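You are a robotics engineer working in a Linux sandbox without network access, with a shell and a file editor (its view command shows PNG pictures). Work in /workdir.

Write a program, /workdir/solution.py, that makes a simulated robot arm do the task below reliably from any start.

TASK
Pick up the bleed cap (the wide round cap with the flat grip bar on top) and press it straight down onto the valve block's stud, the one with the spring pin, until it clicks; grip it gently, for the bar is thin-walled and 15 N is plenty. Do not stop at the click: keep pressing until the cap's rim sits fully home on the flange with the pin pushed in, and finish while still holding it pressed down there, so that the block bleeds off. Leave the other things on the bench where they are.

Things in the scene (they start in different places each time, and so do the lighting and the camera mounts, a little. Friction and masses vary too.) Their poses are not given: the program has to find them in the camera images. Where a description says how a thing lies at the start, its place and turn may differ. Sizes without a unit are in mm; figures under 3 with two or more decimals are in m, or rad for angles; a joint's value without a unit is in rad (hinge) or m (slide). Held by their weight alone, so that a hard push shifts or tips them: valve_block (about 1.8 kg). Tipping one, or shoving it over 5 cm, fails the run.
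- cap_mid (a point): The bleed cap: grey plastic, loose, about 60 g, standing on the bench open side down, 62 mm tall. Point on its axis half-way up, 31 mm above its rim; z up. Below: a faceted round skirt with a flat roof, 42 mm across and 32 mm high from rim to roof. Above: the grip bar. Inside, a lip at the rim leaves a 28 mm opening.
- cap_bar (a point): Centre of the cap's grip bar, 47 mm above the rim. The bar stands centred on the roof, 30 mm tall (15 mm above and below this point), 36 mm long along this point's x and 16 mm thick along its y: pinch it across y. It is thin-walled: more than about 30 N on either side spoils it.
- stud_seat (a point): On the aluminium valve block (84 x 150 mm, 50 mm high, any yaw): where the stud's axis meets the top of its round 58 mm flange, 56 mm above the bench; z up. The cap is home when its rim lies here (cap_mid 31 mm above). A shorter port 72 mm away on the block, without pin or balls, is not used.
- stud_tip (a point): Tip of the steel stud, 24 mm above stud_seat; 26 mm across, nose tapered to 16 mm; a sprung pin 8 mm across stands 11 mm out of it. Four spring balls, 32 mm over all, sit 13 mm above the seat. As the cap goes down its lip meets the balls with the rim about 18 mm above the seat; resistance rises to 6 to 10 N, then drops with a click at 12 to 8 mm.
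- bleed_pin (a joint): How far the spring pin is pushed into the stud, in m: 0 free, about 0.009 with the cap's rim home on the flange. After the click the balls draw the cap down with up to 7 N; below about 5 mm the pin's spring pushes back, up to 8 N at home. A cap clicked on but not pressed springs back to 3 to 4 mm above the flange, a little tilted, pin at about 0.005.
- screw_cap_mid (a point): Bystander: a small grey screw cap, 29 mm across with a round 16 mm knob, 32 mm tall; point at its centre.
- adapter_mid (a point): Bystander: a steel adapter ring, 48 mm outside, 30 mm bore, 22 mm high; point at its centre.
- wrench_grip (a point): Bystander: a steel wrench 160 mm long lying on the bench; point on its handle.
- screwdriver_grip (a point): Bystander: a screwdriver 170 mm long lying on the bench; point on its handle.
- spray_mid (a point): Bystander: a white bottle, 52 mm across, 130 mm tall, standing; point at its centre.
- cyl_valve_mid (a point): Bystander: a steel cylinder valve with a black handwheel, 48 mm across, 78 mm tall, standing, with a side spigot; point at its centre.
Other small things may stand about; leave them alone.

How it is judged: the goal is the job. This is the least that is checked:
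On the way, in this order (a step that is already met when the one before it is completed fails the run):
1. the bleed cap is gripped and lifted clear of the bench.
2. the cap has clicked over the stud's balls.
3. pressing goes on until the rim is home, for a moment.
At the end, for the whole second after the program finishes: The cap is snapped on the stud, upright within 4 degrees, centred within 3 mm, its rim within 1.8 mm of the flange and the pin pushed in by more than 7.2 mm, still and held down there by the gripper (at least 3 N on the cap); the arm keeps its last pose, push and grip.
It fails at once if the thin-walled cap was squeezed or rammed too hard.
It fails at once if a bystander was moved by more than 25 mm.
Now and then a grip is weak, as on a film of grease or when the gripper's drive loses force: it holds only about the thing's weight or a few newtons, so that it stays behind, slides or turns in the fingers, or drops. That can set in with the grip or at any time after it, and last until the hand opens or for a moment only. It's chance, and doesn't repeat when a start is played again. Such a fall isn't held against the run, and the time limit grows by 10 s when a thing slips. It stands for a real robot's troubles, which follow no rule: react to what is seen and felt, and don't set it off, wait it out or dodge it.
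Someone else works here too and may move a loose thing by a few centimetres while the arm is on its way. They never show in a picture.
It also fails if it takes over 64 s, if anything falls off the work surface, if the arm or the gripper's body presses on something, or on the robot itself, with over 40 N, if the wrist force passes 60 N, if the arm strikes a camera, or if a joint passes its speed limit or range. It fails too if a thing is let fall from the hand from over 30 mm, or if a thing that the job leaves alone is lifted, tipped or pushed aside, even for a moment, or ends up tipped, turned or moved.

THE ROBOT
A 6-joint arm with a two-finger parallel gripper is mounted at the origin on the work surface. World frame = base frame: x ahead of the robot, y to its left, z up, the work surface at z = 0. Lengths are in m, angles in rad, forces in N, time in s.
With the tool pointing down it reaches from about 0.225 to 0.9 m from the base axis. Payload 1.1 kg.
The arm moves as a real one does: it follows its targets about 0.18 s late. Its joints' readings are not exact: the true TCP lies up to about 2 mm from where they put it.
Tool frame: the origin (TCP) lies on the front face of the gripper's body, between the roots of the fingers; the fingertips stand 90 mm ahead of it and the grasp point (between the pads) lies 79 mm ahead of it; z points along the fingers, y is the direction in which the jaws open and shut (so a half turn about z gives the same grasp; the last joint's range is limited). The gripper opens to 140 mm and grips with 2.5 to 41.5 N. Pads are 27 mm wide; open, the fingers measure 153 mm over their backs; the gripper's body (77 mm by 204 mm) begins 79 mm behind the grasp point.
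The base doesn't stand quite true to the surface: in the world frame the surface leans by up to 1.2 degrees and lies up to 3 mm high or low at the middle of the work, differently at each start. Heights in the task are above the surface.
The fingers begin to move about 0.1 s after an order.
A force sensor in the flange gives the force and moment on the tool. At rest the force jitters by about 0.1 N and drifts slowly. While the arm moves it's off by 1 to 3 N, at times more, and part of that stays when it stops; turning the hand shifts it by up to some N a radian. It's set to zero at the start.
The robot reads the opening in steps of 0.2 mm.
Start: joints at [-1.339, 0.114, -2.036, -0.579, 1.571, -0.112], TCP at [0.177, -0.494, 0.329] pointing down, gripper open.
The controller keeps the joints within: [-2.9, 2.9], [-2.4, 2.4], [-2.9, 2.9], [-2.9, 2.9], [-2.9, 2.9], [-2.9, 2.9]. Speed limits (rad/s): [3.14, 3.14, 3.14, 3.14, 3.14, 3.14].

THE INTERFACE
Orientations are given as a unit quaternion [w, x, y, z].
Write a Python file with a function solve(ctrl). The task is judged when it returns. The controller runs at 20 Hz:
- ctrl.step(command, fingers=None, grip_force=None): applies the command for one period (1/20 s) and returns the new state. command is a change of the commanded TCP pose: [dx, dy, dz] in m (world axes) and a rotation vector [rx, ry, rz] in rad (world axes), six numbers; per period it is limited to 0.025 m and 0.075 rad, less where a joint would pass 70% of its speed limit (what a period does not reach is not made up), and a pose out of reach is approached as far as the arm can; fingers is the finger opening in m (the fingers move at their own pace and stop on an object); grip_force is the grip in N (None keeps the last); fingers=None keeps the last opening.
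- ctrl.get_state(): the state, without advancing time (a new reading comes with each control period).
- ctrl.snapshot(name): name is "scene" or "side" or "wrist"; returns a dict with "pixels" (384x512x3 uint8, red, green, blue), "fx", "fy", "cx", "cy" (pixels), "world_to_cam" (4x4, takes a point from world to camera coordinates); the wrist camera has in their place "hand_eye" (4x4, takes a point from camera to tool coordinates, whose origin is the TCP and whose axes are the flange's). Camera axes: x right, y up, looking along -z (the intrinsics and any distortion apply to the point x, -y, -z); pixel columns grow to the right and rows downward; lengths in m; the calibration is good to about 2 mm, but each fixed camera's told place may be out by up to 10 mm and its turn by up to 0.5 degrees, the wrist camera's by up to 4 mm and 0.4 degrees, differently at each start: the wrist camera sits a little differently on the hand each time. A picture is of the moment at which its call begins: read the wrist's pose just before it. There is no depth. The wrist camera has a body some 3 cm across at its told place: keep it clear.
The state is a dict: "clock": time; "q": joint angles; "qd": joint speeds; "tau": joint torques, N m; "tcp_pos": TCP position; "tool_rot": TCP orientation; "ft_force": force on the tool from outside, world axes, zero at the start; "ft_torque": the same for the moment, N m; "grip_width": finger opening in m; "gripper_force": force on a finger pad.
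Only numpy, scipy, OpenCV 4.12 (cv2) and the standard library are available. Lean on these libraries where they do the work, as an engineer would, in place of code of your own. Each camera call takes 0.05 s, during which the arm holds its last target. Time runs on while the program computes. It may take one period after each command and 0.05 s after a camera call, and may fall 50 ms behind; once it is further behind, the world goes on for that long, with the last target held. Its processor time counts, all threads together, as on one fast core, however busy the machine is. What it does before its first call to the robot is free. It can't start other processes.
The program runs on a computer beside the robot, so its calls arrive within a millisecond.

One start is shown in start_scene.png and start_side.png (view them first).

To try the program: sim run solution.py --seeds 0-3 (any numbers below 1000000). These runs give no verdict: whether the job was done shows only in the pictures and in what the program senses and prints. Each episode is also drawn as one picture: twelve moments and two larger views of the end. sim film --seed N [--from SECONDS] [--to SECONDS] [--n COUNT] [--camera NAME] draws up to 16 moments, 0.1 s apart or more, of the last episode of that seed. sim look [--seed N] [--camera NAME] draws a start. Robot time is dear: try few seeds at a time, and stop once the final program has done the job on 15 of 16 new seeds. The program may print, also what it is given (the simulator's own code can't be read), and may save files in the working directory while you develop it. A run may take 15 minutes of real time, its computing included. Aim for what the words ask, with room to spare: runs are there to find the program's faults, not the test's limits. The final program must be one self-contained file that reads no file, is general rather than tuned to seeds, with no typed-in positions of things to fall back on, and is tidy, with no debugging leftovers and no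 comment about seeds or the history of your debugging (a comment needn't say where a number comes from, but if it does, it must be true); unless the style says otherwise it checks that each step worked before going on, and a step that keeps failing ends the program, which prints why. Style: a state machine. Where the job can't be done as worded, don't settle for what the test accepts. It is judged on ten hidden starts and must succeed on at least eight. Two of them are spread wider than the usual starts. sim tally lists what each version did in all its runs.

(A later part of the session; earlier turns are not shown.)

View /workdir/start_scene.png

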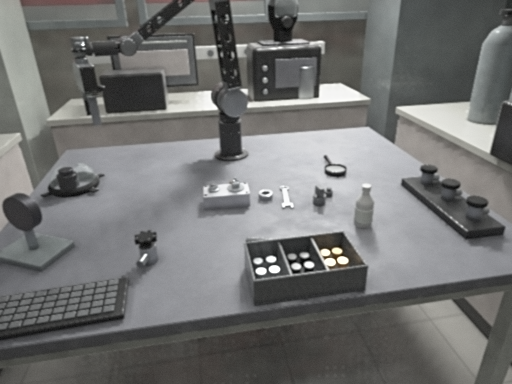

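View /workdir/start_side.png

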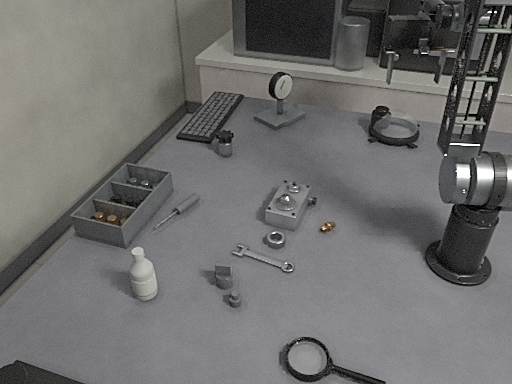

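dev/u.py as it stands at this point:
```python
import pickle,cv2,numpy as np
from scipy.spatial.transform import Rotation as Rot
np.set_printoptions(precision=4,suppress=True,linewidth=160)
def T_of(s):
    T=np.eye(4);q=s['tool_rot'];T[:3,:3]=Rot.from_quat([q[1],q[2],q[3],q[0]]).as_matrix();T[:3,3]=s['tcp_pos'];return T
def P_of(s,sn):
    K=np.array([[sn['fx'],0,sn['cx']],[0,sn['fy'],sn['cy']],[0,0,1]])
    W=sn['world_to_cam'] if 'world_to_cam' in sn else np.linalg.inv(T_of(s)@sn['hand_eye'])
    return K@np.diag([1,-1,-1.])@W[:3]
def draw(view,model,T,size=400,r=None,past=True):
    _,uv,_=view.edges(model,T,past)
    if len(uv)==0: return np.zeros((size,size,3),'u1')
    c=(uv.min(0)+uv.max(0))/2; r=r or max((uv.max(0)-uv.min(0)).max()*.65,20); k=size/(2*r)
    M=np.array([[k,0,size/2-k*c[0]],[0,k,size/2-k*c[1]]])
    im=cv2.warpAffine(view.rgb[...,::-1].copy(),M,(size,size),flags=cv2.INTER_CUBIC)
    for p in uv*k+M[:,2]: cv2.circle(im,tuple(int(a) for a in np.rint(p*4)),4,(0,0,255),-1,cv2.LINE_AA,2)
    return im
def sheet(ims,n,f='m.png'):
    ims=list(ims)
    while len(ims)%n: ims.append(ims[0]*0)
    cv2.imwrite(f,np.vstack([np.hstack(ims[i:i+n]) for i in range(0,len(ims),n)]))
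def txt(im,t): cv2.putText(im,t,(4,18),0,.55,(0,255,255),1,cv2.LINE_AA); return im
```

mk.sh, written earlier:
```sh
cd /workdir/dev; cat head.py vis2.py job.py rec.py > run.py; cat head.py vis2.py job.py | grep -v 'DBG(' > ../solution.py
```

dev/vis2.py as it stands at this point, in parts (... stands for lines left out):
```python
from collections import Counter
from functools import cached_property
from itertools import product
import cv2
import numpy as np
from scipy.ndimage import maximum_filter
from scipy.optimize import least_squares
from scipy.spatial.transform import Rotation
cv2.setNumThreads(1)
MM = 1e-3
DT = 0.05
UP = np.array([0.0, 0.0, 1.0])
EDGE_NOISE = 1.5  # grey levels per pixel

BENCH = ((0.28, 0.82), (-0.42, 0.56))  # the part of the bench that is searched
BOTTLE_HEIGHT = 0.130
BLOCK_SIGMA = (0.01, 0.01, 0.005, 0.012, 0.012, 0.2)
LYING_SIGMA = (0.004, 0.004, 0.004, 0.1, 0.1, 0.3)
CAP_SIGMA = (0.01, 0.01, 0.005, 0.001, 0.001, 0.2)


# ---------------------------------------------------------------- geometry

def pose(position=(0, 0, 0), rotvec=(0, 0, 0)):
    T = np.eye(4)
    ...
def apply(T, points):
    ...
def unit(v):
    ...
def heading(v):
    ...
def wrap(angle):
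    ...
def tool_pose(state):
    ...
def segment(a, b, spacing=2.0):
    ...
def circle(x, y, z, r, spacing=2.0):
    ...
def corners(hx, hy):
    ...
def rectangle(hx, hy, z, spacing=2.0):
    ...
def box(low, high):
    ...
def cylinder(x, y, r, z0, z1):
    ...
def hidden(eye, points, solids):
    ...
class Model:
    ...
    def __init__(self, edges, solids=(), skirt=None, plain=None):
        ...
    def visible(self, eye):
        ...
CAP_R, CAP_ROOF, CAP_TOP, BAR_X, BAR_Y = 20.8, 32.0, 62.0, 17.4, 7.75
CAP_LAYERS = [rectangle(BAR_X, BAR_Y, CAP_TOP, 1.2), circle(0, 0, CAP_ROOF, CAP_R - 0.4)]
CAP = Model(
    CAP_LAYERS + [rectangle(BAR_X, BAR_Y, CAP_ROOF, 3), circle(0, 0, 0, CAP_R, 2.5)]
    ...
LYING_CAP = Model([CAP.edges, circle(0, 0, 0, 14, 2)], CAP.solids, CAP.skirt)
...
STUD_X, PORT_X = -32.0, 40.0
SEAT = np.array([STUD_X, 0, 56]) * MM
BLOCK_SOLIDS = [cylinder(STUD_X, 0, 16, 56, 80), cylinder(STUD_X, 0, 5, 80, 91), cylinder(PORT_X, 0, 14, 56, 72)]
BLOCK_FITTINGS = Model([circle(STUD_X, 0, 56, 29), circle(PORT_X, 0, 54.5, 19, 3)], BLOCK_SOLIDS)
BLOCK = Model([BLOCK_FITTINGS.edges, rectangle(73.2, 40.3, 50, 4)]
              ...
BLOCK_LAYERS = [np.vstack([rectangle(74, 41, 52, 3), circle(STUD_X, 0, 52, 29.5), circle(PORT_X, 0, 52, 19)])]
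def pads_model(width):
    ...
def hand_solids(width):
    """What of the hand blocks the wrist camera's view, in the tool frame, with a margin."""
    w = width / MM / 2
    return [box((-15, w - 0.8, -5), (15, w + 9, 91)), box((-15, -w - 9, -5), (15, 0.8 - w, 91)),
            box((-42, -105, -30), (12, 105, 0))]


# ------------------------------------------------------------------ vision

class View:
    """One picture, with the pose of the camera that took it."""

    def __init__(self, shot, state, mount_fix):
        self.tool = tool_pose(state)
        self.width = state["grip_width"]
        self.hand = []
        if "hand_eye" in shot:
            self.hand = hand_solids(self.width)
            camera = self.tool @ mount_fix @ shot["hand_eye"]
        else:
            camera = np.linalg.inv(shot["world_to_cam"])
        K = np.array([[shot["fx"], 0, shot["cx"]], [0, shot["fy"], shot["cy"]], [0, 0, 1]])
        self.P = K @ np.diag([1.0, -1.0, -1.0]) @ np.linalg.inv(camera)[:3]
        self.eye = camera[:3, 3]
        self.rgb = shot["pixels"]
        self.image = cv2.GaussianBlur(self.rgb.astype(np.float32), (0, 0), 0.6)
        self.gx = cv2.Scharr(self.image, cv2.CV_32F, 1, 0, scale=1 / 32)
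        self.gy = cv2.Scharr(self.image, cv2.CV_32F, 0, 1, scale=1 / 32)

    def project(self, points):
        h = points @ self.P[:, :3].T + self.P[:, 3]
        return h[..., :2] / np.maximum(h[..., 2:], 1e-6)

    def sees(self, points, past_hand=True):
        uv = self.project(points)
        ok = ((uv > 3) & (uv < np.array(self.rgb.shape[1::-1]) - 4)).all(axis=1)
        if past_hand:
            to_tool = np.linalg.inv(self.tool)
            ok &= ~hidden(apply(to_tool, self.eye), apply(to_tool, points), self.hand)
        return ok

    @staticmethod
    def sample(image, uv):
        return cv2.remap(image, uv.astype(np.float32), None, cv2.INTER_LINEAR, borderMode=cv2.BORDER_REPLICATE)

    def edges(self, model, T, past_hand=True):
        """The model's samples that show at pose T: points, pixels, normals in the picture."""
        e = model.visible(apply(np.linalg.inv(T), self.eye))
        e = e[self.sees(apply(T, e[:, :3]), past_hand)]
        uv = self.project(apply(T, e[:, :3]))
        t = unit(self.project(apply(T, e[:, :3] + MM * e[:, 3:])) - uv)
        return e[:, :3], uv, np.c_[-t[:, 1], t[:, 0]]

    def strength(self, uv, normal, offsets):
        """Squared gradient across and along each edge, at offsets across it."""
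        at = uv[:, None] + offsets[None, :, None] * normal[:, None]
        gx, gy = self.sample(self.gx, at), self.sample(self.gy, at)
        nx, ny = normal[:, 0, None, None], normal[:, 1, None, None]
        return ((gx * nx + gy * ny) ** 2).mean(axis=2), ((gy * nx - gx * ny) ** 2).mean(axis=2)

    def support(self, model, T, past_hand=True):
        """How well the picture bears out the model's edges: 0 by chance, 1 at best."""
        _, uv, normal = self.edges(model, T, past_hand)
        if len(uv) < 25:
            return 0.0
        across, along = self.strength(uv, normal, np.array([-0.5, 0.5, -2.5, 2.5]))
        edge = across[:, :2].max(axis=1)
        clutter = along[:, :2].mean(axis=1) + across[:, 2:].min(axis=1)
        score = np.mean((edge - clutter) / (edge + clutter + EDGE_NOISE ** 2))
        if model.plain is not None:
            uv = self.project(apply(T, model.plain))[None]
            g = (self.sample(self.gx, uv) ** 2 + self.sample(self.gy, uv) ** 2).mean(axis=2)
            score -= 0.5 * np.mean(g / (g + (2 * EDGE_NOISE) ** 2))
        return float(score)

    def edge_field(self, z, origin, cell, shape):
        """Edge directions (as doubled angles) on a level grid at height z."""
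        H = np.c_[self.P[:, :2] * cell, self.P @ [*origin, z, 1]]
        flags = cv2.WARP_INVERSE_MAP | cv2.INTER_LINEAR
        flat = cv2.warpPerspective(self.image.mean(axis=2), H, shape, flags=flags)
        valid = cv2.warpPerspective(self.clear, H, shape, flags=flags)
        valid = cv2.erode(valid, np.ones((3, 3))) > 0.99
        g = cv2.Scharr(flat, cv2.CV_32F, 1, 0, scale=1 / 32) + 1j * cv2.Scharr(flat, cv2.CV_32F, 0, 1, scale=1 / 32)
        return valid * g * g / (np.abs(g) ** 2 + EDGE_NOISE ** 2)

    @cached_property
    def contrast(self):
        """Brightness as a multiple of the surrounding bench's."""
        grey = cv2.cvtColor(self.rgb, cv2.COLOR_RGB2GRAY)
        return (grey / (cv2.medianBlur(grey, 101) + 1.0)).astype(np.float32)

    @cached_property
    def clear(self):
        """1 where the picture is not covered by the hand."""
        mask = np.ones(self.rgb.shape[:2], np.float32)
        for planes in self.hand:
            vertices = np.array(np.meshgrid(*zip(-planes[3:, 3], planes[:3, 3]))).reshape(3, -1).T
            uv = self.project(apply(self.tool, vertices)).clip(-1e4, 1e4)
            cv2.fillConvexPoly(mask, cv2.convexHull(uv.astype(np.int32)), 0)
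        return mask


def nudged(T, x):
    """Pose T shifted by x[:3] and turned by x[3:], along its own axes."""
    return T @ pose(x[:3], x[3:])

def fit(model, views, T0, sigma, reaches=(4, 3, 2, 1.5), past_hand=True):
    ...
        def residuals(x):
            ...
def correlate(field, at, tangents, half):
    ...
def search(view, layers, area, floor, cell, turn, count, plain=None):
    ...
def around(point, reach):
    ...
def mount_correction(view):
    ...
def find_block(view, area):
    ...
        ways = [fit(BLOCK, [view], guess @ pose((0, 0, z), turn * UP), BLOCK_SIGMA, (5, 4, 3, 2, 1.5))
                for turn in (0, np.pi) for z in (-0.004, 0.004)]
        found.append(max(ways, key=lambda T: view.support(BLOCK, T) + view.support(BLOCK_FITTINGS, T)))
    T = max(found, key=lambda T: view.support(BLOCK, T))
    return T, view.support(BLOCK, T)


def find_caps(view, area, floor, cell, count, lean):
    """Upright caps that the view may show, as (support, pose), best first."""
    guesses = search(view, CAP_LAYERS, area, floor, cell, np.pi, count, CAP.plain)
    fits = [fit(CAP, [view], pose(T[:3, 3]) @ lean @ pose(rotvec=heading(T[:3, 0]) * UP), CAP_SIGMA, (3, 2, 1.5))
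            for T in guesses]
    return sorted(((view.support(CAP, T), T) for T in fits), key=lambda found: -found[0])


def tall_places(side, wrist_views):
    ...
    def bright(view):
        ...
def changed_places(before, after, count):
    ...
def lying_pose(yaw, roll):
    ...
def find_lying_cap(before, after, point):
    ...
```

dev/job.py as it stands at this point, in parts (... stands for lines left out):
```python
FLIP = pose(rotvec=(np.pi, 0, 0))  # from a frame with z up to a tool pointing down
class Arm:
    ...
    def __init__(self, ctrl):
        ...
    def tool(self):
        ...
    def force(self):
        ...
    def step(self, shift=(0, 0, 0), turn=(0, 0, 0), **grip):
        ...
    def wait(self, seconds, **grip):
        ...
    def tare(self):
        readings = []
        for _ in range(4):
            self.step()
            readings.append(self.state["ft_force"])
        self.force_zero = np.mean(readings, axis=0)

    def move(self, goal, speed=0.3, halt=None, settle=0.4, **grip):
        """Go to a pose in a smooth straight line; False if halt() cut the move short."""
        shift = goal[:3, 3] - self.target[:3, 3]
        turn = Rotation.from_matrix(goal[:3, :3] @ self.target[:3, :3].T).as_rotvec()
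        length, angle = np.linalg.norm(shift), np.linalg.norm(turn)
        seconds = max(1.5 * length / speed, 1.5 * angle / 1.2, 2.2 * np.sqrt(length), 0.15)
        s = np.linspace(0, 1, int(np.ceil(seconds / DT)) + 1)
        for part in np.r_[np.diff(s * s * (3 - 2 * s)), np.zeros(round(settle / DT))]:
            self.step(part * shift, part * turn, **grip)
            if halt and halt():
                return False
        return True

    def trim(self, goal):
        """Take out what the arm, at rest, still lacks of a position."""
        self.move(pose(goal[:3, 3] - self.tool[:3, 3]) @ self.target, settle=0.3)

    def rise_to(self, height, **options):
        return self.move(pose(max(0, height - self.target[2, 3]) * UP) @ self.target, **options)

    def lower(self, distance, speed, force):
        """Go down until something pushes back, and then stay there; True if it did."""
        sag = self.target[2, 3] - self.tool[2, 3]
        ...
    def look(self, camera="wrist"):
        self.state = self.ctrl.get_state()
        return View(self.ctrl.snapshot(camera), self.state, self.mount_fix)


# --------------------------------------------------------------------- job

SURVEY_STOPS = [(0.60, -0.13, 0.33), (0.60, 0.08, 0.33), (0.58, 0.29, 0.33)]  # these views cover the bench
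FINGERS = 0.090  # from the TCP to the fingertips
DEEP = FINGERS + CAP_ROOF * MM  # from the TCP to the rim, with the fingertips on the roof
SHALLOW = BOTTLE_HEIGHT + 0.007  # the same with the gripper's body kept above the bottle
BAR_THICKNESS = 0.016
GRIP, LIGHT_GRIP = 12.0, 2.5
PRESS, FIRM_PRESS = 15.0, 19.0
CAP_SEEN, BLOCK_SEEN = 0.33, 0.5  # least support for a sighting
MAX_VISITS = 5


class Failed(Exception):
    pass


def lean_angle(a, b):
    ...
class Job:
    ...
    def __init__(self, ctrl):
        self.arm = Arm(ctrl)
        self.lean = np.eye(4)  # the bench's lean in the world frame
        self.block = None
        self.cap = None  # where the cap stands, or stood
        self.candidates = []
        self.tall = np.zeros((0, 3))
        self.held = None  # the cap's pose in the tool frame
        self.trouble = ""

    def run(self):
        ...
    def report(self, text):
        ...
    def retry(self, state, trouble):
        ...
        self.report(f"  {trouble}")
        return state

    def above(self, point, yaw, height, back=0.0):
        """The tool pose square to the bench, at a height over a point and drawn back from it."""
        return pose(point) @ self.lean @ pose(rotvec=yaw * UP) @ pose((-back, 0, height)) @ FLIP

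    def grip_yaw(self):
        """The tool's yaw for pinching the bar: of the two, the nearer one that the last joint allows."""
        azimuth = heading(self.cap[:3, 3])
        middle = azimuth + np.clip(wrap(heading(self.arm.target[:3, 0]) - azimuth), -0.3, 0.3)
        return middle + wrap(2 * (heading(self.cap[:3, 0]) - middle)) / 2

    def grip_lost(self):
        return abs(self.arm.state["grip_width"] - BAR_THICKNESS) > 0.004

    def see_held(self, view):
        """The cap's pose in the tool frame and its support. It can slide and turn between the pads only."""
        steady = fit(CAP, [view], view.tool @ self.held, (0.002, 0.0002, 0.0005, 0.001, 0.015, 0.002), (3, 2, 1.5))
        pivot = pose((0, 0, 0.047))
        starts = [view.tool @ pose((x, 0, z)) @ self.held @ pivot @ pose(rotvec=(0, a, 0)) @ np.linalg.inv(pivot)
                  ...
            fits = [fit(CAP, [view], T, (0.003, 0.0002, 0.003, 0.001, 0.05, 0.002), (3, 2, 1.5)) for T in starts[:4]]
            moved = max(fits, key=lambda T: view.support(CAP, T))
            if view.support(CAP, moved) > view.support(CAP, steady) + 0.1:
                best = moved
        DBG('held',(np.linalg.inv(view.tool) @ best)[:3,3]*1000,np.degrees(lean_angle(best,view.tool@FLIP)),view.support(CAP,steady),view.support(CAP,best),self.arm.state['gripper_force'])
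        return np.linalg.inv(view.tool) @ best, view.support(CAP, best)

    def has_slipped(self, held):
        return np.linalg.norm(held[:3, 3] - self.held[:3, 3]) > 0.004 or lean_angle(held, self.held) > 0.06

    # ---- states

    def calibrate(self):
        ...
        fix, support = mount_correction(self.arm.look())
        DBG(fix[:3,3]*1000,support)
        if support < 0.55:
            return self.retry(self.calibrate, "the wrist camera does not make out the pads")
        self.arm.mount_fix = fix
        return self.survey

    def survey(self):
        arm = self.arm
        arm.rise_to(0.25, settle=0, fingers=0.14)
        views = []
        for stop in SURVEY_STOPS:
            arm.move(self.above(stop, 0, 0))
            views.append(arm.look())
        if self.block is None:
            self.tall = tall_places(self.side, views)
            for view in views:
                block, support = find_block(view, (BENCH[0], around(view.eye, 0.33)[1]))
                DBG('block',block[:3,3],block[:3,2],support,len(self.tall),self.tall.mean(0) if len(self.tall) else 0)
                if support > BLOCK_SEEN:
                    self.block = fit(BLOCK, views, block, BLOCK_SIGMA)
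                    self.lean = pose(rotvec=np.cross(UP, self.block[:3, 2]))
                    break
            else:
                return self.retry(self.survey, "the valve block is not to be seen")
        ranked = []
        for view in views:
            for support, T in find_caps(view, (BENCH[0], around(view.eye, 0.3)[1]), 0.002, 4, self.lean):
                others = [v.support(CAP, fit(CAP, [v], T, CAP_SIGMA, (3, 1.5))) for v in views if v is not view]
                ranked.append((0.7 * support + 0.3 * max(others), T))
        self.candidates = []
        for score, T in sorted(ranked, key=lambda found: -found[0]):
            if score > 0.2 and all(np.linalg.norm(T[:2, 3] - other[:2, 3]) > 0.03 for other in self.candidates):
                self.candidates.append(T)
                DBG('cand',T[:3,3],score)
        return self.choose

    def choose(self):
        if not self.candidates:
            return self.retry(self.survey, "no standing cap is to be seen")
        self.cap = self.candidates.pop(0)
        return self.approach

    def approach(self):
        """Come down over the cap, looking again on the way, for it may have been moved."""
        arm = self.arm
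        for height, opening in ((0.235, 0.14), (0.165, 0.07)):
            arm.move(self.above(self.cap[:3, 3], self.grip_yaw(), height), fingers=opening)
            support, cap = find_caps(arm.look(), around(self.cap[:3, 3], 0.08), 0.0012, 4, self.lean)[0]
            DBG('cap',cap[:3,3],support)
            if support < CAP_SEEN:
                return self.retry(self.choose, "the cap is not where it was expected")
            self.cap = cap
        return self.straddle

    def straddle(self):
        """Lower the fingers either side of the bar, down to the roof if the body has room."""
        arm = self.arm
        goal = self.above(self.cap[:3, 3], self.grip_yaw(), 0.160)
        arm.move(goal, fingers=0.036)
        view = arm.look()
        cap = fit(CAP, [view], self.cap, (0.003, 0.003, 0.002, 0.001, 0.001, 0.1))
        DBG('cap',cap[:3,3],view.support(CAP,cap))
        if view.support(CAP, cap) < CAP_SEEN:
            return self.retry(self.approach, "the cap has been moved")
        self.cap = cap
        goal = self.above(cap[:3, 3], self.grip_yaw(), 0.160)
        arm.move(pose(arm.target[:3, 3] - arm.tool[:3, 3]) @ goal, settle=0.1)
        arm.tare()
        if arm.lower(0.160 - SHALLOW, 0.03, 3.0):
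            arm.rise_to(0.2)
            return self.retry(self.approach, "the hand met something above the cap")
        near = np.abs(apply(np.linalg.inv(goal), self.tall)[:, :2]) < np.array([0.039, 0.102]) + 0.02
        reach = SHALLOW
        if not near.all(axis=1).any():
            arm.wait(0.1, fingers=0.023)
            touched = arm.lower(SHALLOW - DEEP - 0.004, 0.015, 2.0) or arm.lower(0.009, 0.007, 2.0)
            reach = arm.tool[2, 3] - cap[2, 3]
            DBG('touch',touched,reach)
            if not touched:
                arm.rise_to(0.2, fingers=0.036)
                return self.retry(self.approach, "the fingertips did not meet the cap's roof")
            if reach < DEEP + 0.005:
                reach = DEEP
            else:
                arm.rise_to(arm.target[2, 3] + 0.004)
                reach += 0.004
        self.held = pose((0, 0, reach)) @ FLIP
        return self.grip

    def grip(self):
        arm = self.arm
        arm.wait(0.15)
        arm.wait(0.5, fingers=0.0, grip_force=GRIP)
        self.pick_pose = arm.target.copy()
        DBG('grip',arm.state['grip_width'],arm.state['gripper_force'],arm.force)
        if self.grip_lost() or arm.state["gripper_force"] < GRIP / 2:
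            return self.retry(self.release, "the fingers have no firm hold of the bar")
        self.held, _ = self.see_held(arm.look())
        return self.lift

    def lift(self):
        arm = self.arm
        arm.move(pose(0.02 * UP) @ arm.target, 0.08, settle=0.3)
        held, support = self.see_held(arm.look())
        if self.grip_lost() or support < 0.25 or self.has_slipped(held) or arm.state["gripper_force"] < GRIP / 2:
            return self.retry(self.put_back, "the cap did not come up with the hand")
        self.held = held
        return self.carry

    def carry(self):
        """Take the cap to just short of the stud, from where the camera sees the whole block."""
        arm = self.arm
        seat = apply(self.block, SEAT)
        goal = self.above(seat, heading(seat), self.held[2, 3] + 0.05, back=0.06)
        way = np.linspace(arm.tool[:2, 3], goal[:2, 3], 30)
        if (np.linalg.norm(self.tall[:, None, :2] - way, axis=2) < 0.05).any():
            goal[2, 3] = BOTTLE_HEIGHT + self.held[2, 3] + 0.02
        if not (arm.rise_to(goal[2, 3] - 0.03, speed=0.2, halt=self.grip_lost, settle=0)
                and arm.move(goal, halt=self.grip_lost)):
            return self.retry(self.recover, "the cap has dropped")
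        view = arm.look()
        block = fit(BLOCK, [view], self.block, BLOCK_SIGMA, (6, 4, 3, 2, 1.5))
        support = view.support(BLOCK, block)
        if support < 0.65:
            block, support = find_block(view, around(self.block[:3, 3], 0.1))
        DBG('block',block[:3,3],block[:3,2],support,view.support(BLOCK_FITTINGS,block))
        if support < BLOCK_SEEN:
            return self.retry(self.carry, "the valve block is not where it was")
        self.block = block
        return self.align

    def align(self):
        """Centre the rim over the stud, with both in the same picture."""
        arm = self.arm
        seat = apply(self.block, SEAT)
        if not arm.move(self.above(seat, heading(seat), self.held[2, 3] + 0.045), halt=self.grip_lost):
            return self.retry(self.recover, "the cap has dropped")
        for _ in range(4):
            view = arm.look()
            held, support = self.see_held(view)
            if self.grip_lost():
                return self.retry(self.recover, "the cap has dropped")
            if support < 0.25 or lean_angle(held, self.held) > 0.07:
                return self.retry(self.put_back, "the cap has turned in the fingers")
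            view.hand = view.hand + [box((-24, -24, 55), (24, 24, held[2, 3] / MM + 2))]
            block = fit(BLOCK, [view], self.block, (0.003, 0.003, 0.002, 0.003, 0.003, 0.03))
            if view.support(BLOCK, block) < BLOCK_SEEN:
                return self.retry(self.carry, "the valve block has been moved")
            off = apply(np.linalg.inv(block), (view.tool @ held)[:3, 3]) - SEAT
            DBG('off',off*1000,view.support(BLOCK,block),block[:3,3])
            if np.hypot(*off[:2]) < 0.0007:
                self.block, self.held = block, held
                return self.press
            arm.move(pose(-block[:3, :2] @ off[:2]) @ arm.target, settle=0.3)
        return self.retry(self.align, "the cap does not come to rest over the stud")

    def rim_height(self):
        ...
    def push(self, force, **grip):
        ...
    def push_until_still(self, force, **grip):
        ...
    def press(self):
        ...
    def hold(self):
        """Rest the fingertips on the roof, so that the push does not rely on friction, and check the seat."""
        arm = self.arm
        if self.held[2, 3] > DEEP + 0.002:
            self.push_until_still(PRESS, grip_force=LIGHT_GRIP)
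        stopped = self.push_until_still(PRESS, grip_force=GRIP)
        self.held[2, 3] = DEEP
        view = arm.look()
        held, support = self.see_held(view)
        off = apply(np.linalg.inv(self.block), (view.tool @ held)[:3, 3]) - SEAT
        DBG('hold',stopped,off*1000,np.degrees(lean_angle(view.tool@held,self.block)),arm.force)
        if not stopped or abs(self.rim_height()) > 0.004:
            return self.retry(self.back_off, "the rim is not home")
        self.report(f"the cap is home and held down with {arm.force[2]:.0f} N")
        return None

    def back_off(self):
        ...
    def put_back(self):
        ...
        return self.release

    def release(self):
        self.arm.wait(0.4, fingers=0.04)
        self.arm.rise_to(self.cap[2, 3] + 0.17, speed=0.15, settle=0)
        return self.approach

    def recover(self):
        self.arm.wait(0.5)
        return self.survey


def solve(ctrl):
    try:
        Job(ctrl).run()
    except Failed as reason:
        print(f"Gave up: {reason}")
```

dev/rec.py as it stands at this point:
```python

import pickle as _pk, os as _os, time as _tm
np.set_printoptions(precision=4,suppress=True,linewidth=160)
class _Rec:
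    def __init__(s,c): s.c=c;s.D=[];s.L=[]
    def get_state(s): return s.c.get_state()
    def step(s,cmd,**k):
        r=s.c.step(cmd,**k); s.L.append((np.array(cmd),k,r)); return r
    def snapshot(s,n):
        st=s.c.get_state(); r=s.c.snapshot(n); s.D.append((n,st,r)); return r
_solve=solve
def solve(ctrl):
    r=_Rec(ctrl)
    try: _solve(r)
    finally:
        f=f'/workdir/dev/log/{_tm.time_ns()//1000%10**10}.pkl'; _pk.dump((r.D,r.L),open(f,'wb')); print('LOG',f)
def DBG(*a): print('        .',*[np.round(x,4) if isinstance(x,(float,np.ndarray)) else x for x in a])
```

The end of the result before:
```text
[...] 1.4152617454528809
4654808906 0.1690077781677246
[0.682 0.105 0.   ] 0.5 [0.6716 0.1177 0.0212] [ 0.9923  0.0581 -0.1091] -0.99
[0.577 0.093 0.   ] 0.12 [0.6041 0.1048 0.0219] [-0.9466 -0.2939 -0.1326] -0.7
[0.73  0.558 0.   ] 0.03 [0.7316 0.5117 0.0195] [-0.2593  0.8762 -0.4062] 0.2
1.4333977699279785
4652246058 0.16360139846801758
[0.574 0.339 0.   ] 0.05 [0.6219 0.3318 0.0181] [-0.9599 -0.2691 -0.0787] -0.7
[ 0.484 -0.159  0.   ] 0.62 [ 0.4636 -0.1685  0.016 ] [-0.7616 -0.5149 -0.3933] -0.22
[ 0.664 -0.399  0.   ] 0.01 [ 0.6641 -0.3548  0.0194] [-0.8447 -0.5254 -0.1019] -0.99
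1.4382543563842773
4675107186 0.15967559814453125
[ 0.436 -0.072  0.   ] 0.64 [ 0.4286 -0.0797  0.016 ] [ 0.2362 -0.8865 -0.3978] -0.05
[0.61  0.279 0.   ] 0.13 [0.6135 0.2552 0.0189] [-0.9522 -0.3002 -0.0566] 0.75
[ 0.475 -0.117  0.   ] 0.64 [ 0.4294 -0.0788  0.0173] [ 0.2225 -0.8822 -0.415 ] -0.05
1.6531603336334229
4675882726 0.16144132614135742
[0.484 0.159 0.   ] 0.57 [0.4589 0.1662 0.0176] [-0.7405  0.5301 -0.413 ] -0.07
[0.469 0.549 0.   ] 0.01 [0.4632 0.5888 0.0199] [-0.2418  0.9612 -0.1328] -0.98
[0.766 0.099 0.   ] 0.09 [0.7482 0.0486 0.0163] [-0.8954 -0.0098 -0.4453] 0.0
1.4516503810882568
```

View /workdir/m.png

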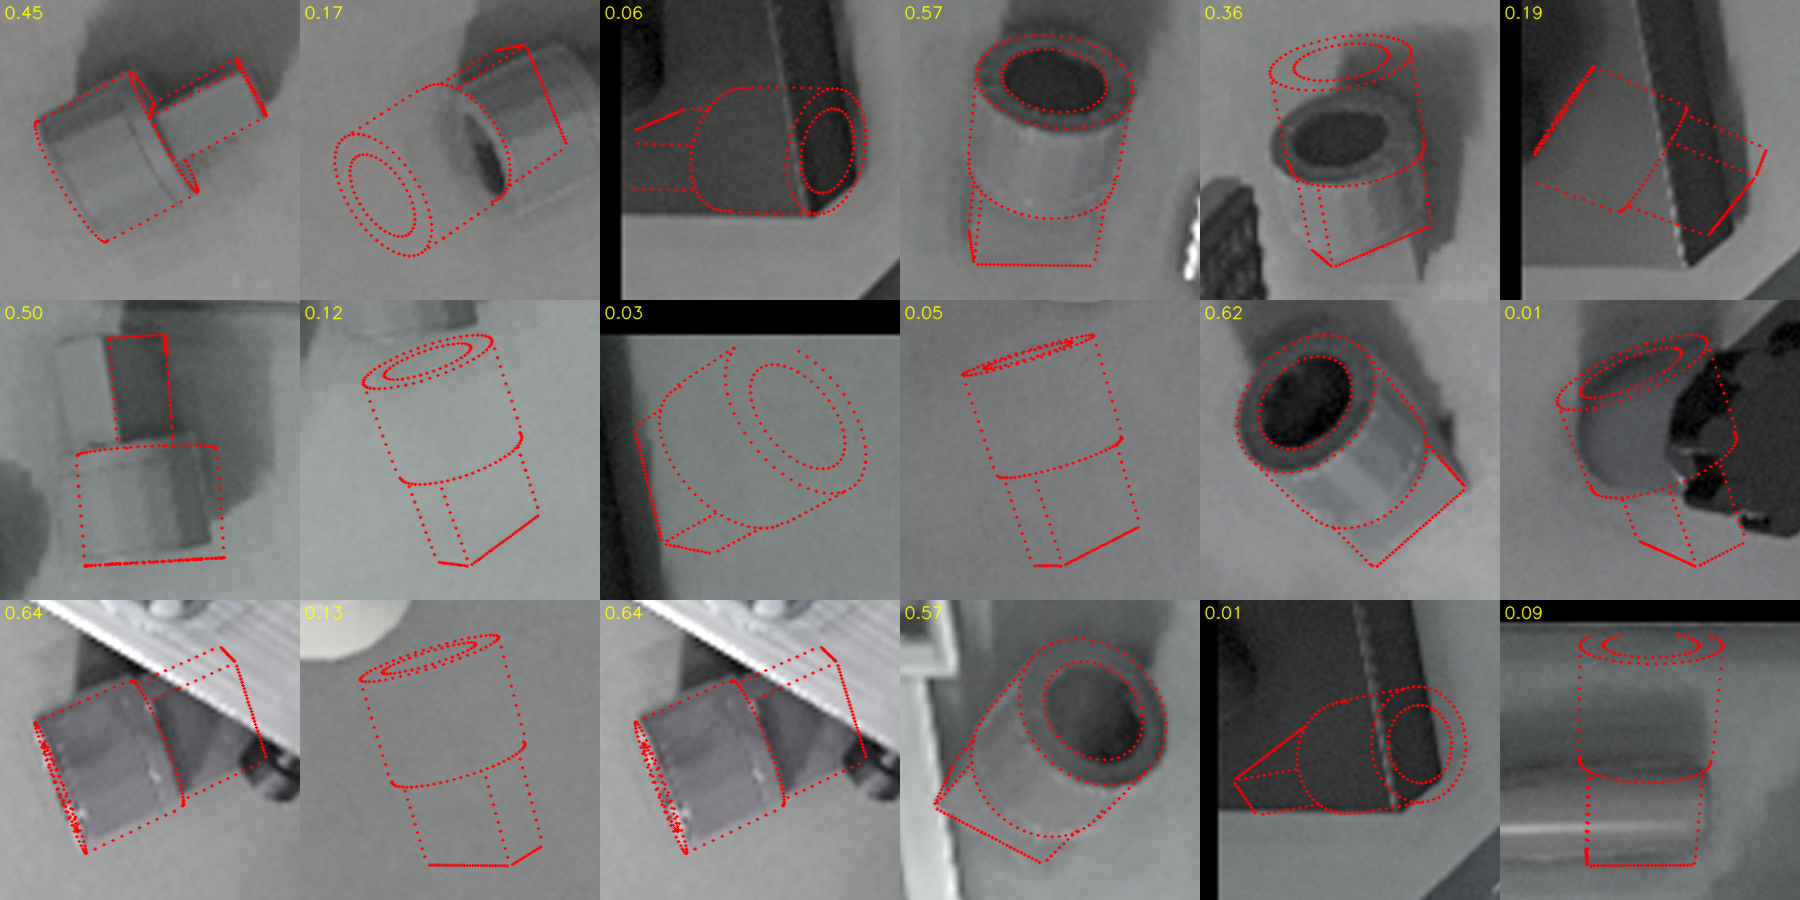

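```bash
cd /workdir/dev; python3 - <<'E'
s=open('vis2.py').read()
s=s.replace('''    @cached_property
    def clear''','''    @cached_property
    def things(self):
        """1 where the picture shows something other than bare bench."""
        edges = np.hypot(self.gx, self.gy).mean(axis=2) > 4 * EDGE_NOISE
        mask = (edges | (np.abs(self.contrast - 1) > 0.15)).astype(np.uint8)
        mask = cv2.morphologyEx(mask, cv2.MORPH_CLOSE, np.ones((11, 11)))
        return cv2.dilate(mask, np.ones((5, 5))).astype(np.float32)

    @cached_property
    def clear''')
s+='''
def occupied(views, points):
    """Which points lie in front of some thing in most of the views that see them."""
    seen = np.array([view.sees(points) for view in views])
    hits = np.array([view.sample(view.things, view.project(points)[None])[0] for view in views]) * seen
    return hits.sum(axis=0) > 0.7 * seen.sum(axis=0)

'''
s=s.replace("def find_caps(view, area, floor, cell, count, lean):","def find_caps(view, area, floor, cell, count, lean, sigma=CAP_SIGMA):").replace("UP), CAP_SIGMA, (3, 2, 1.5))","UP), sigma, (3, 2, 1.5))")
s=s.replace("LYING_SIGMA = (","PERCHED_SIGMA = (0.01, 0.01, 0.008, 0.04, 0.04, 0.2)\nLYING_SIGMA = (")
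s=s.replace('''# ------------------------------------------------------------------ vision''','''def lattice(*spans):
    return np.array(list(product(*spans))) * MM


def hand_hull(tool):
    """Points around the gripper's body, the camera and the arm's wrist, with a margin."""
    body = lattice(np.linspace(-46, 46, 7), np.linspace(-110, 110, 15), (6, -20, -45, -70))
    camera = lattice((60, 85, 110), (-32, -7, 18), (-108, -83, -58))
    wrist = apply(tool, (0, 0, -WRIST_TO_TCP))
    azimuth = heading(wrist) - np.arcsin(ARM_OFFSET / np.hypot(*wrist[:2]))
    link = unit(np.cross((-np.sin(azimuth), np.cos(azimuth), 0), tool[:3, 2]))
    spine = wrist + np.linspace(0, WRIST_LINK, 6)[:, None] * link
    sleeve = (spine[:, None] + lattice(*[(-45, 0, 45)] * 3)).reshape(-1, 3)
    return np.vstack([apply(tool, body), apply(tool, camera), sleeve])


# ------------------------------------------------------------------ vision''')
s=s.replace("BOTTLE_HEIGHT = 0.130\n","BOTTLE_HEIGHT = 0.130\nWRIST_TO_TCP, WRIST_LINK, ARM_OFFSET = 0.143, 0.154, 0.059\n")
open('vis2.py','w').write(s)

s=open('job.py').read()
s=s.replace("1.5 * angle / 1.2","1.5 * angle / 1.4")
a=s.index("    def trim(");b=s.index("    def rise_to");s=s[:a]+s[b:]
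s=s.replace("SURVEY_STOPS = [(0.60, -0.13, 0.33), (0.60, 0.08, 0.33), (0.58, 0.29, 0.33)]  # these views cover the bench\nFINGERS = 0.090  # from the TCP to the fingertips",
"""SURVEY_STOPS = [(0.58, -0.13, 0.35), (0.58, 0.08, 0.35), (0.57, 0.29, 0.35)]  # views of the middle of the bench
EXTRA_STOPS = [(0.46, 0.2, 0.35), (0.46, -0.22, 0.35), (0.68, -0.22, 0.33), (0.68, 0.2, 0.33)]  # and of its borders
FINGERS, GRASP = 0.090, 0.079  # from the TCP to the fingertips and to the grasp point""")
s=s.replace("BAR_THICKNESS = 0.016\n","HOVER = 0.160  # the same with the fingertips just above the bar\nBAR_THICKNESS, SKIRT_WIDTH = 0.016, 0.042\n")
s=s.replace("CAP_SEEN, BLOCK_SEEN = 0.33, 0.5  # least support for a sighting\n","CAP_SEEN, HELD_SEEN, BLOCK_SEEN = 0.33, 0.25, 0.5  # least support for a sighting\nMAX_TILT, MAX_LEFT = np.radians(56), np.radians(24)  # of the hand, and of the cap as it is let go to stand\n")
s=s.replace("""        self.block = None
        self.cap = None  # where the cap stands, or stood
""","""        self.side = None  # the side camera's view of the start
        self.stops = SURVEY_STOPS
        self.views = []  # the latest survey
        self.reference = []  # the survey in which the cap was first found
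        self.block = None
        self.cap = None  # where the cap stands or lies, or was picked up
""").replace("""        self.trouble = ""

    def run""","""        self.pick_pose = None
        self.trouble = ""

    def run""")
s=s.replace('''    def grip_yaw(self):''','''    def tilted(self, point, yaw, tilt):
        """The tool pose with its grasp point at a point and the hand leaning over towards yaw."""
        return pose(point) @ self.lean @ pose(rotvec=yaw * UP) @ pose(rotvec=(0, tilt, 0)) @ pose(GRASP * UP) @ FLIP

    def has_room(self, tool):
        """Whether the hand and wrist keep off the bench and the things on it."""
        points = hand_hull(tool)
        on_block = apply(np.linalg.inv(self.block), points)
        if on_block[:, 2].min() < 0.008 or (np.abs(on_block) < (0.08, 0.06, 0.095)).all(axis=1).any():
            return False
        return occupied([self.side, *self.reference, *self.views], points[on_block[:, 2] < 0.2]).sum() < 2

    def over_stud(self, point):
        return np.linalg.norm((point - apply(self.block, SEAT))[:2]) < 0.025

    def grip_yaw(self):''')
s=s.replace('''    def grip_lost(self):
        return abs(self.arm.state["grip_width"] - BAR_THICKNESS) > 0.004
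''','''    def grip_lost(self, width=BAR_THICKNESS):
        return abs(self.arm.state["grip_width"] - width) > 0.004

    def grip_weak(self):
        return self.arm.state["gripper_force"] < GRIP / 2
''').replace('arm.state["gripper_force"] < GRIP / 2:','self.grip_weak():')
a=s.index("    def survey(self)");b=s.index("    def grip(self)")
s=s[:a]+'''    def survey(self):
        arm = self.arm
        arm.rise_to(0.25, settle=0, fingers=0.14)
        self.views = []
        for stop in self.stops:
            arm.move(self.above(stop, 0, 0))
            self.views.append(arm.look())
        return self.locate_block if self.block is None else self.locate_cap

    def survey_wider(self, trouble):
        self.stops = SURVEY_STOPS + EXTRA_STOPS
        return self.retry(self.survey, trouble)

    def locate_block(self):
        self.tall = tall_places(self.side, self.views)
        for view in self.views:
            block, support = find_block(view, (BENCH[0], around(view.eye, 0.33)[1]))
            DBG('block',block[:3,3],block[:3,2],support,len(self.tall))
            if support > BLOCK_SEEN:
                self.block = fit(BLOCK, self.views, block, BLOCK_SIGMA)
                self.lean = pose(rotvec=np.cross(UP, self.block[:3, 2]))
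                return self.locate_cap
        return self.survey_wider("the valve block is not to be seen")

    def locate_cap(self):
        """Rank the places where the cap may stand. After a fall, see first whether it lies on its side."""
        ranked = []
        for view in self.views:
            for support, T in find_caps(view, (BENCH[0], around(view.eye, 0.3)[1]), 0, 0.002, 4, self.lean):
                others = [v.support(CAP, fit(CAP, [v], T, CAP_SIGMA, (3, 1.5))) for v in self.views if v is not view]
                ranked.append((0.7 * support + 0.3 * max(others), T))
        ranked.sort(key=lambda found: -found[0])
        if self.reference and ranked[0][0] < 0.5:
            places = changed_places(self.reference, self.views, 3) * (1, 1, 0) + self.block[2, 3] * UP
            support, T = max((find_lying_cap(self.reference, self.views, p) for p in places), key=lambda m: m[0])
            DBG('lying',T[:3,3],T[:3,2],support,ranked[0][0])
            if support > 0.3:
                self.cap = T
                return self.inspect_fallen
        self.candidates = []
        for score, T in ranked:
            if score > 0.28 and all(np.linalg.norm(T[:2, 3] - other[:2, 3]) > 0.03 for other in self.candidates):
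                self.candidates.append(T)
                DBG('cand',T[:3,3],score)
        return self.choose

    def choose(self):
        if not self.candidates:
            return self.survey_wider("the cap is not to be seen")
        self.cap = self.candidates.pop(0)
        return self.approach

    def approach(self):
        """Come down over the cap, looking again at every stop, for it may have been moved."""
        arm = self.arm
        sigma = PERCHED_SIGMA if self.over_stud(self.cap[:3, 3]) else CAP_SIGMA
        for height, opening in [(0.235, 0.14)] + [(HOVER, 0.07)] * 3:
            arm.move(self.above(self.cap[:3, 3], self.grip_yaw(), height), fingers=opening)
            support, cap = find_caps(arm.look(), around(self.cap[:3, 3], 0.08), self.cap[2, 3], 0.0012, 4,
                                     self.lean, sigma)[0]
            DBG('cap',cap[:3,3],support)
            if support < CAP_SEEN:
                self.candidates = [] if self.reference else self.candidates
                return self.retry(self.choose, "the cap is not where it was expected")
            shift = np.linalg.norm(cap[:3, 3] - self.cap[:3, 3])
            self.cap = cap
            if height == HOVER and shift < 0.006:
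                self.reference = self.reference or self.views
                return self.straddle
        return self.retry(self.approach, "the cap does not keep still")

    def straddle(self):
        """Lower the fingers either side of the bar, down to the roof if the gripper's body has room."""
        arm = self.arm
        under_bar = apply(self.cap, (0, 0, 0.04)) - 0.04 * self.lean[:3, 2]
        goal = self.above(under_bar, self.grip_yaw(), HOVER)
        arm.move(pose(arm.target[:3, 3] - arm.tool[:3, 3]) @ goal, settle=0.15, fingers=0.036)
        arm.tare()
        if arm.lower(HOVER - SHALLOW, 0.03, 3.0):
            arm.rise_to(goal[2, 3] + 0.03)
            return self.retry(self.approach, "the hand met something above the cap")
        reach = SHALLOW
        if not (np.abs(apply(np.linalg.inv(goal), self.tall)[:, :2]) < (0.06, 0.125)).all(axis=1).any():
            arm.wait(0.1, fingers=0.023)
            touched = arm.lower(SHALLOW - DEEP - 0.004, 0.015, 2.0) or arm.lower(0.01, 0.007, 2.0)
            reach = arm.tool[2, 3] - under_bar[2]
            DBG('touch',touched,reach)
            if not touched:
                arm.rise_to(goal[2, 3] + 0.03, fingers=0.036)
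                return self.retry(self.approach, "the fingertips did not meet the cap's roof")
            if reach < DEEP + 0.005:
                reach = DEEP
            else:  # something else is in the way: keep clear of it
                arm.rise_to(arm.target[2, 3] + 0.004)
                reach += 0.004
        self.held = pose(reach * UP) @ FLIP
        return self.grip

'''+s[b:]
s=s.replace("support < 0.25","support < HELD_SEEN")
s=s.replace("""        self.held = held
        return self.carry
""","""        self.held = held
        return self.align if self.over_stud(self.cap[:3, 3]) else self.carry
""")
s=s.replace("goal[2, 3] - 0.03, speed=0.2","goal[2, 3] - 0.012, speed=0.2")
s=s.replace("""        self.block = block
        return self.align
""","""        self.block = block
        held, support = self.see_held(view)
        if support < HELD_SEEN or lean_angle(held, self.held) > 0.07:
            return self.retry(self.put_back, "the cap has turned in the fingers")
        if self.has_slipped(held):
            self.held = held
        return self.align
""")
s=s.replace('''            view.hand = view.hand + [box((-24, -24, 55), (24, 24, held[2, 3] / MM + 2))]
            block = fit(BLOCK, [view], self.block, (0.003, 0.003, 0.002, 0.003, 0.003, 0.03))
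            if view.support(BLOCK, block) < BLOCK_SEEN:
''','''            block, support = self.see_block(view, held)
            if support < BLOCK_SEEN:
''').replace("DBG('off',off*1000,view.support(BLOCK,block),block[:3,3])","DBG('off',off*1000,support)")
s=s.replace('''    def has_slipped(''','''    def see_block(self, view, held):
        """The block's pose and its support, seen past the cap in the hand."""
        view.hand.append(box((-24, -24, 55), (24, 24, held[2, 3] / MM + 2)))
        block = fit(BLOCK, [view], self.block, (0.003, 0.003, 0.002, 0.003, 0.003, 0.03))
        return block, view.support(BLOCK, block)

    def has_slipped(''')
s=s.replace("for _ in range(4):\n            view = arm.look()","for tolerance in (0.0008, 0.001, 0.0012, 0.0015):\n            view = arm.look()").replace("< 0.0007:","< tolerance:")
a=s.index("        held, support = self.see_held(view)\n        off = apply(np.linalg.inv(self.block)");b=s.index("        self.report(f\"the cap is home")
s=s[:a]+'''        held, support = self.see_held(view)
        block, _ = self.see_block(view, held)
        on_block = np.linalg.inv(block) @ view.tool @ held
        off, tilt = on_block[:3, 3] - SEAT, lean_angle(on_block, np.eye(4))
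        DBG('hold',stopped,off*1000,np.degrees(tilt),arm.force,self.rim_height()*1000)
        if not stopped or abs(self.rim_height()) > 0.004:
            return self.retry(self.back_off, "the rim is not home")
        if support > CAP_SEEN and (np.hypot(*off[:2]) > 0.0035 or tilt > np.radians(4)):
            return self.retry(self.back_off, "the cap does not sit square on the flange")
'''+s[b:]
a=s.index("    def recover(self)");b=s.index("def solve(")
s=s[:a]+'''    def recover(self):
        """After a fall: if it happened over the stud, the cap may be sitting on it."""
        arm = self.arm
        seat = apply(self.block, SEAT)
        if self.over_stud(arm.tool[:3, 3]):
            arm.rise_to(seat[2] + 0.2, speed=0.15, settle=0, fingers=0.07)
            arm.move(self.above(seat, heading(seat), 0.22), fingers=0.14)
            view = arm.look()
            found = [find_caps(view, around(seat, 0.045), seat[2] + height, 0.0012, 2, self.lean, PERCHED_SIGMA)[0]
                     for height in (0.005, 0.018)]
            support, cap = max(found, key=lambda match: match[0])
            DBG('perched',cap[:3,3]-seat,support)
            if support > CAP_SEEN and self.over_stud(cap[:3, 3]):
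                self.cap = cap
                return self.approach
        return self.survey

    def inspect_fallen(self):
        """Take a close look at the cap lying on its side."""
        arm = self.arm
        middle = apply(self.cap, (0, 0, CAP_ROOF * MM))
        yaw = heading(middle) + wrap(2 * (heading(self.cap[:3, 2]) - heading(middle))) / 2
        arm.move(self.above(middle, yaw, 0.2, back=0.02))
        close = arm.look()
        views = [close] + [view for view in self.views if view.support(LYING_CAP, self.cap) > 0.1]
        across = np.cross(UP, self.cap[:3, 2])
        starts = [pose(middle + shift * across, turn * UP) @ pose(-middle) @ self.cap
                  for shift in np.arange(-2, 3) * 0.006 for turn in (-0.15, 0, 0.15)]
        fits = [fit(LYING_CAP, views, T, LYING_SIGMA, (4, 2, 1.5)) for T in starts]
        cap = max(fits, key=lambda T: close.support(LYING_CAP, T) + np.mean([v.support(LYING_CAP, T) for v in views]))
        DBG('fallen',cap[:3,3],cap[:3,2],close.support(LYING_CAP,cap))
        if close.support(LYING_CAP, cap) < CAP_SEEN:
            return self.retry(self.survey, "the fallen cap is not where it was expected")
        self.cap = cap
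        return self.take_fallen

    def take_fallen(self):
        """Pinch the skirt, the hand leaning over towards the bar as far as there is room."""
        arm = self.arm
        point = apply(self.cap, (0, 0, 0.021)) + 0.003 * UP
        towards_bar = heading(self.cap[:3, 2])
        yaw = heading(point) + wrap(2 * (towards_bar - heading(point))) / 2
        side = np.sign(np.cos(towards_bar - yaw))
        goals = [self.tilted(point, yaw, side * np.radians(tilt)) for tilt in (48, 42, 36, 0, -20)]
        goal = next((goal for goal in goals if self.has_room(goal)), None)
        DBG('room',[self.has_room(g) for g in goals],yaw,side)
        if goal is None:
            raise Failed("the cap has fallen where the hand has no room to reach it")
        arm.move(pose(0.13 * UP) @ goal, settle=0, fingers=0.062)
        arm.move(pose(0.05 * UP) @ goal, 0.2, settle=0.25)
        arm.tare()
        arm.lower(0.05, 0.035, 3.5)
        if arm.tool[2, 3] - goal[2, 3] < 0.01:
            arm.wait(0.6, fingers=0.0, grip_force=GRIP)
        DBG('skirt',arm.state['grip_width'],arm.tool[2,3]-goal[2,3],arm.force)
        self.held = np.linalg.inv(arm.tool) @ self.cap
        self.held[1, 3] = 0
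        if self.grip_lost(SKIRT_WIDTH):
            arm.wait(0.3, fingers=0.062)
        arm.rise_to(goal[2, 3] + 0.13, speed=0.25, settle=0)
        if self.grip_lost(SKIRT_WIDTH):
            return self.retry(self.survey, "the fingers did not get hold of the fallen cap")
        return self.stand_up

    def free_place(self, tilt):
        """The nearest tool pose with this tilt that has room and has bare bench under the cap."""
        here = self.arm.tool[:3, 3]
        x, y = np.meshgrid(np.arange(0.42, 0.68, 0.03), np.arange(-0.3, 0.46, 0.03))
        spots = np.c_[x.ravel(), y.ravel(), np.full(x.size, self.block[2, 3])]
        patch = np.vstack([circle(0, 0, 5, r, 6)[:, :3] for r in (8, 20, 32, 44, 56)])
        for spot in sorted(spots, key=lambda spot: np.linalg.norm(spot - here)):
            if occupied([*self.reference, *self.views], spot + patch).any():
                continue
            yaws = heading(spot) + np.radians(np.arange(-90, 91, 30))
            for yaw in sorted(yaws, key=lambda yaw: abs(wrap(yaw - heading(self.arm.target[:3, 1]) - np.pi / 2))):
                goal = self.tilted(spot + 0.024 * UP, yaw, tilt)
                if self.has_room(goal) and self.has_room(self.above(spot, yaw, DEEP)):
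                    return goal
        raise Failed("there is no free place to stand the cap")

    def stand_up(self):
        """Swing the hand over until the cap is upright, and set it down on bare bench.

        If the hand cannot swing that far, it lays the cap down there, where it has room for a better grip."""
        arm = self.arm
        axis = self.held[:3, 2]
        upright = np.arctan2(-axis[0], -axis[2])
        tilt = np.clip(upright, -MAX_TILT, MAX_TILT)
        stands = abs(upright - tilt) < MAX_LEFT
        if not stands:
            tilt = np.arctan2(-arm.target[2, 0], -arm.target[2, 2])
        goal = self.free_place(tilt)
        DBG('stand',np.degrees(upright),stands,goal[:3,3])
        high = pose(0.13 * UP) @ goal
        yaws = [heading(T[:3, 1]) + np.pi / 2 for T in (arm.target, high)]
        azimuth = heading(goal[:3, 3])
        midway = self.tilted((apply(arm.target, GRASP * UP) + apply(high, GRASP * UP)) / 2,
                             azimuth + np.mean(wrap(np.array(yaws) - azimuth)), 0)
        for waypoint in (midway, high, pose(0.025 * UP) @ goal):
            if not arm.move(waypoint, halt=lambda: self.grip_lost(SKIRT_WIDTH), settle=0):
                return self.retry(self.survey, "the cap has dropped again")
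        arm.wait(0.25)
        arm.tare()
        if not arm.lower(0.04, 0.018, 2.5):
            return self.retry(self.stand_up, "the cap did not meet the bench")
        cap = arm.tool @ self.held
        DBG('down',cap[:3,3],cap[:3,2],arm.force)
        arm.wait(0.6, fingers=0.07)
        arm.rise_to(goal[2, 3] + 0.1, speed=0.25, settle=0)
        if not stands:
            self.cap, self.views = cap, []
            return self.inspect_fallen
        self.cap = pose((*cap[:2, 3], self.block[2, 3])) @ self.lean @ pose(rotvec=heading(cap[:3, 0]) * UP)
        return self.approach


'''+s[b:]
open('job.py','w').write(s)
E
python3 - <<'E'
import sys;sys.path.insert(0,'/workdir/dev')
import subprocess;subprocess.run('sh /workdir/dev/mk.sh',shell=True)
from u import *; from run import *
# offline sanity of hull and tilt conventions
D,L=pickle.load(open('/workdir/dev/log/4170901304.pkl','rb'))
for i in (2,4):
    s=D[i][1];q=s['q'];T=T_of(s);r=np.array([np.cos(q[0]),np.sin(q[0]),0]);t=np.array([-r[1],r[0],0]);d=lambda a:np.sin(a)*r+np.cos(a)*UP
    print(.2455*UP+.0587*t+.4368*d(q[1])+.3802*d(q[1]-q[2]), hand_hull(T)[-14])
class A: pass
j=Job.__new__(Job);j.lean=np.eye(4)
T=j.tilted((.5,0,.02),.3,.7);print(heading(T[:3,1])+np.pi/2,np.arctan2(-T[2,0],-T[2,2]));ax=T[:3,:3].T@UP;print(np.arctan2(-ax[0],-ax[2]))
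E
cat run.py inj1.py > run2.py; cd ..; sim run dev/run2.py --seeds 14-17 | grep -v -e printed -e '\. held'
```

```text
[ 0.3596 -0.2198  0.4015] [ 0.3595 -0.2198  0.4018]
[ 0.3854 -0.2267  0.3881] [ 0.3853 -0.2266  0.3884]
0.30000000000000004 0.7
0.7
seed 14: ran (32.11 s, 6.86 s of it while the program computed)
  peaks (forces smoothed over 0.04 s; joint_speed as a share of its limit): {'wrist_N': 5.23, 'joint_speed': 0.5}
      0.0 s  calibrate
            . [1.0837 0.2836 1.8156] 0.8511
      3.2 s  survey
      7.0 s  locate_block
            . block [ 0.6631 -0.1292  0.0018] [-0.0055  0.0053  1.    ] 0.7793 237
      7.0 s  locate_cap
            . cand [0.5805 0.2455 0.0003] 0.5951
      7.0 s  choose
      7.0 s  approach
            . cap [0.5786 0.2458 0.    ] 0.6093
            . cap [ 0.5786  0.2461 -0.0016] 0.6001
     12.9 s  straddle
            . touch True 0.1232
     16.2 s  grip
            . grip 0.0159 13.3667 [1.6614 0.1538 4.8017]
     16.9 s  lift
     17.6 s  carry
    drop at step 34
     19.8 s    the cap has dropped
     19.8 s  recover
     19.8 s  survey
     24.4 s  locate_cap
            . lying [ 0.5061 -0.089   0.031 ] [ 0.0875 -0.9208 -0.3802] 0.5428 0.1492
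     24.4 s  inspect_fallen
            . fallen [ 0.5059 -0.0895  0.0305] [ 0.0941 -0.9176 -0.3862] 0.6301
     30.1 s  take_fallen
            . room [False, False, False, np.False_, np.False_] -1.4686 1.0
    Gave up: the cap has fallen where the hand has no room to reach it
    LOG /workdir/dev/log/5067887359.pkl
seed 15: ran (32.67 s, 6.67 s of it while the program computed)
  peaks (forces smoothed over 0.04 s; joint_speed as a share of its limit): {'wrist_N': 5.86, 'joint_speed': 0.37}
      0.0 s  calibrate
            . [-1.2549  4.8294  3.7249] 0.8425
      3.2 s  survey
      7.1 s  locate_block
            . block [ 0.5107 -0.2107 -0.0079] [-0.0075 -0.0119  0.9999] 0.8111 80
      7.1 s  locate_cap
            . cand [0.5544 0.1744 0.0033] 0.5243
      7.1 s  choose
      7.1 s  approach
            . cap [0.553  0.1742 0.0006] 0.5124
            . cap [0.554  0.1742 0.0012] 0.5203
     12.5 s  straddle
            . touch True 0.1213
     16.1 s  grip
            . grip 0.0159 11.2851 [1.0746 0.0588 4.4867]
     16.7 s  lift
     17.5 s  carry
    drop at step 41
     20.0 s    the cap has dropped
     20.0 s  recover
     20.0 s  survey
     24.8 s  locate_cap
            . lying [ 0.4031 -0.1414  0.0237] [-0.8722 -0.2665 -0.4103] 0.6214 0.2217
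     24.8 s  inspect_fallen
            . fallen [ 0.4054 -0.1442  0.0268] [-0.893  -0.3061 -0.3299] 0.6089
     30.8 s  take_fallen
            . room [np.False_, np.False_, np.False_, np.False_, False] 0.3302 -1.0
    Gave up: the cap has fallen where the hand has no room to reach it
    LOG /workdir/dev/log/5070556161.pkl
seed 16: ran (30.82 s, 7.17 s of it while the program computed)
  peaks (forces smoothed over 0.04 s; joint_speed as a share of its limit): {'wrist_N': 6.07, 'joint_speed': 0.33}; upsets: ['cap was moved 20 mm at 4.9 s']
      0.0 s  calibrate
            . [1.4436 1.8326 3.4098] 0.8552
      3.2 s  survey
      7.0 s  locate_block
            . block [ 0.4741 -0.0632  0.0022] [-0.0069  0.0048  1.    ] 0.748 38
      7.0 s  locate_cap
            . cand [0.573  0.0984 0.0017] 0.6385
      7.0 s  choose
      7.0 s  approach
            . cap [0.5742 0.098  0.0013] 0.6596
            . cap [0.5744 0.098  0.0022] 0.7458
     12.6 s  straddle
            . touch True 0.1224
     16.1 s  grip
            . grip 0.0159 15.7921 [ 0.7805 -0.0287  5.0679]
     16.7 s  lift
     17.5 s  carry
    drop at step 19
     18.9 s    the cap has dropped
     18.9 s  recover
     18.9 s  survey
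     23.8 s  locate_cap
            . lying [0.5639 0.1102 0.0365] [ 0.7983  0.4404 -0.4107] 0.4398 0.1929
     23.8 s  inspect_fallen
            . fallen [0.5646 0.1091 0.0317] [ 0.8558  0.349  -0.3819] 0.5819
     28.6 s  take_fallen
            . room [np.False_, np.False_, np.False_, np.False_, np.False_] 0.3873 1.0
    Gave up: the cap has fallen where the hand has no room to reach it
    LOG /workdir/dev/log/5068327913.pkl
seed 17: ran (30.62 s, 7.27 s of it while the program computed)
  peaks (forces smoothed over 0.04 s; joint_speed as a share of its limit): {'wrist_N': 1.77, 'joint_speed': 0.41}
      0.0 s  calibrate
            . [-2.9008  1.9488  3.5256] 0.8276
      3.2 s  survey
      7.0 s  locate_block
            . block [ 0.6239 -0.1672 -0.0013] [ 0.0024 -0.0103  0.9999] 0.8225 813
      7.0 s  locate_cap
            . cand [0.5663 0.3369 0.0037] 0.5665
      7.0 s  choose
      7.0 s  approach
            . cap [0.5645 0.3355 0.005 ] 0.6272
            . cap [0.5643 0.336  0.0065] 0.5091
     13.2 s  straddle
     15.0 s  grip
            . grip 0.0159 11.985 [-0.2332 -0.0791  1.5174]
     15.6 s  lift
     16.4 s  carry
    drop at step 33
     18.5 s    the cap has dropped
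     18.5 s  recover
     18.5 s  survey
     23.2 s  locate_cap
            . lying [0.5208 0.0789 0.0211] [-0.9923 -0.0468 -0.1146] 0.6344 0.1934
     23.2 s  inspect_fallen
            . fallen [0.523  0.0789 0.0231] [-0.9953 -0.0667 -0.0701] 0.7539
     28.4 s  take_fallen
            . room [np.False_, np.False_, np.False_, np.False_, np.False_] 0.0669 -1.0
    Gave up: the cap has fallen where the hand has no room to reach it
    LOG /workdir/dev/log/5068088652.pkl
seed 14 drawn, picture: /workdir/pics/film_28_14.png
seed 15 drawn, picture: /workdir/pics/film_28_15.png
seed 16 drawn, picture: /workdir/pics/film_28_16.png
seed 17 drawn, picture: /workdir/pics/film_28_17.png
4 run
```

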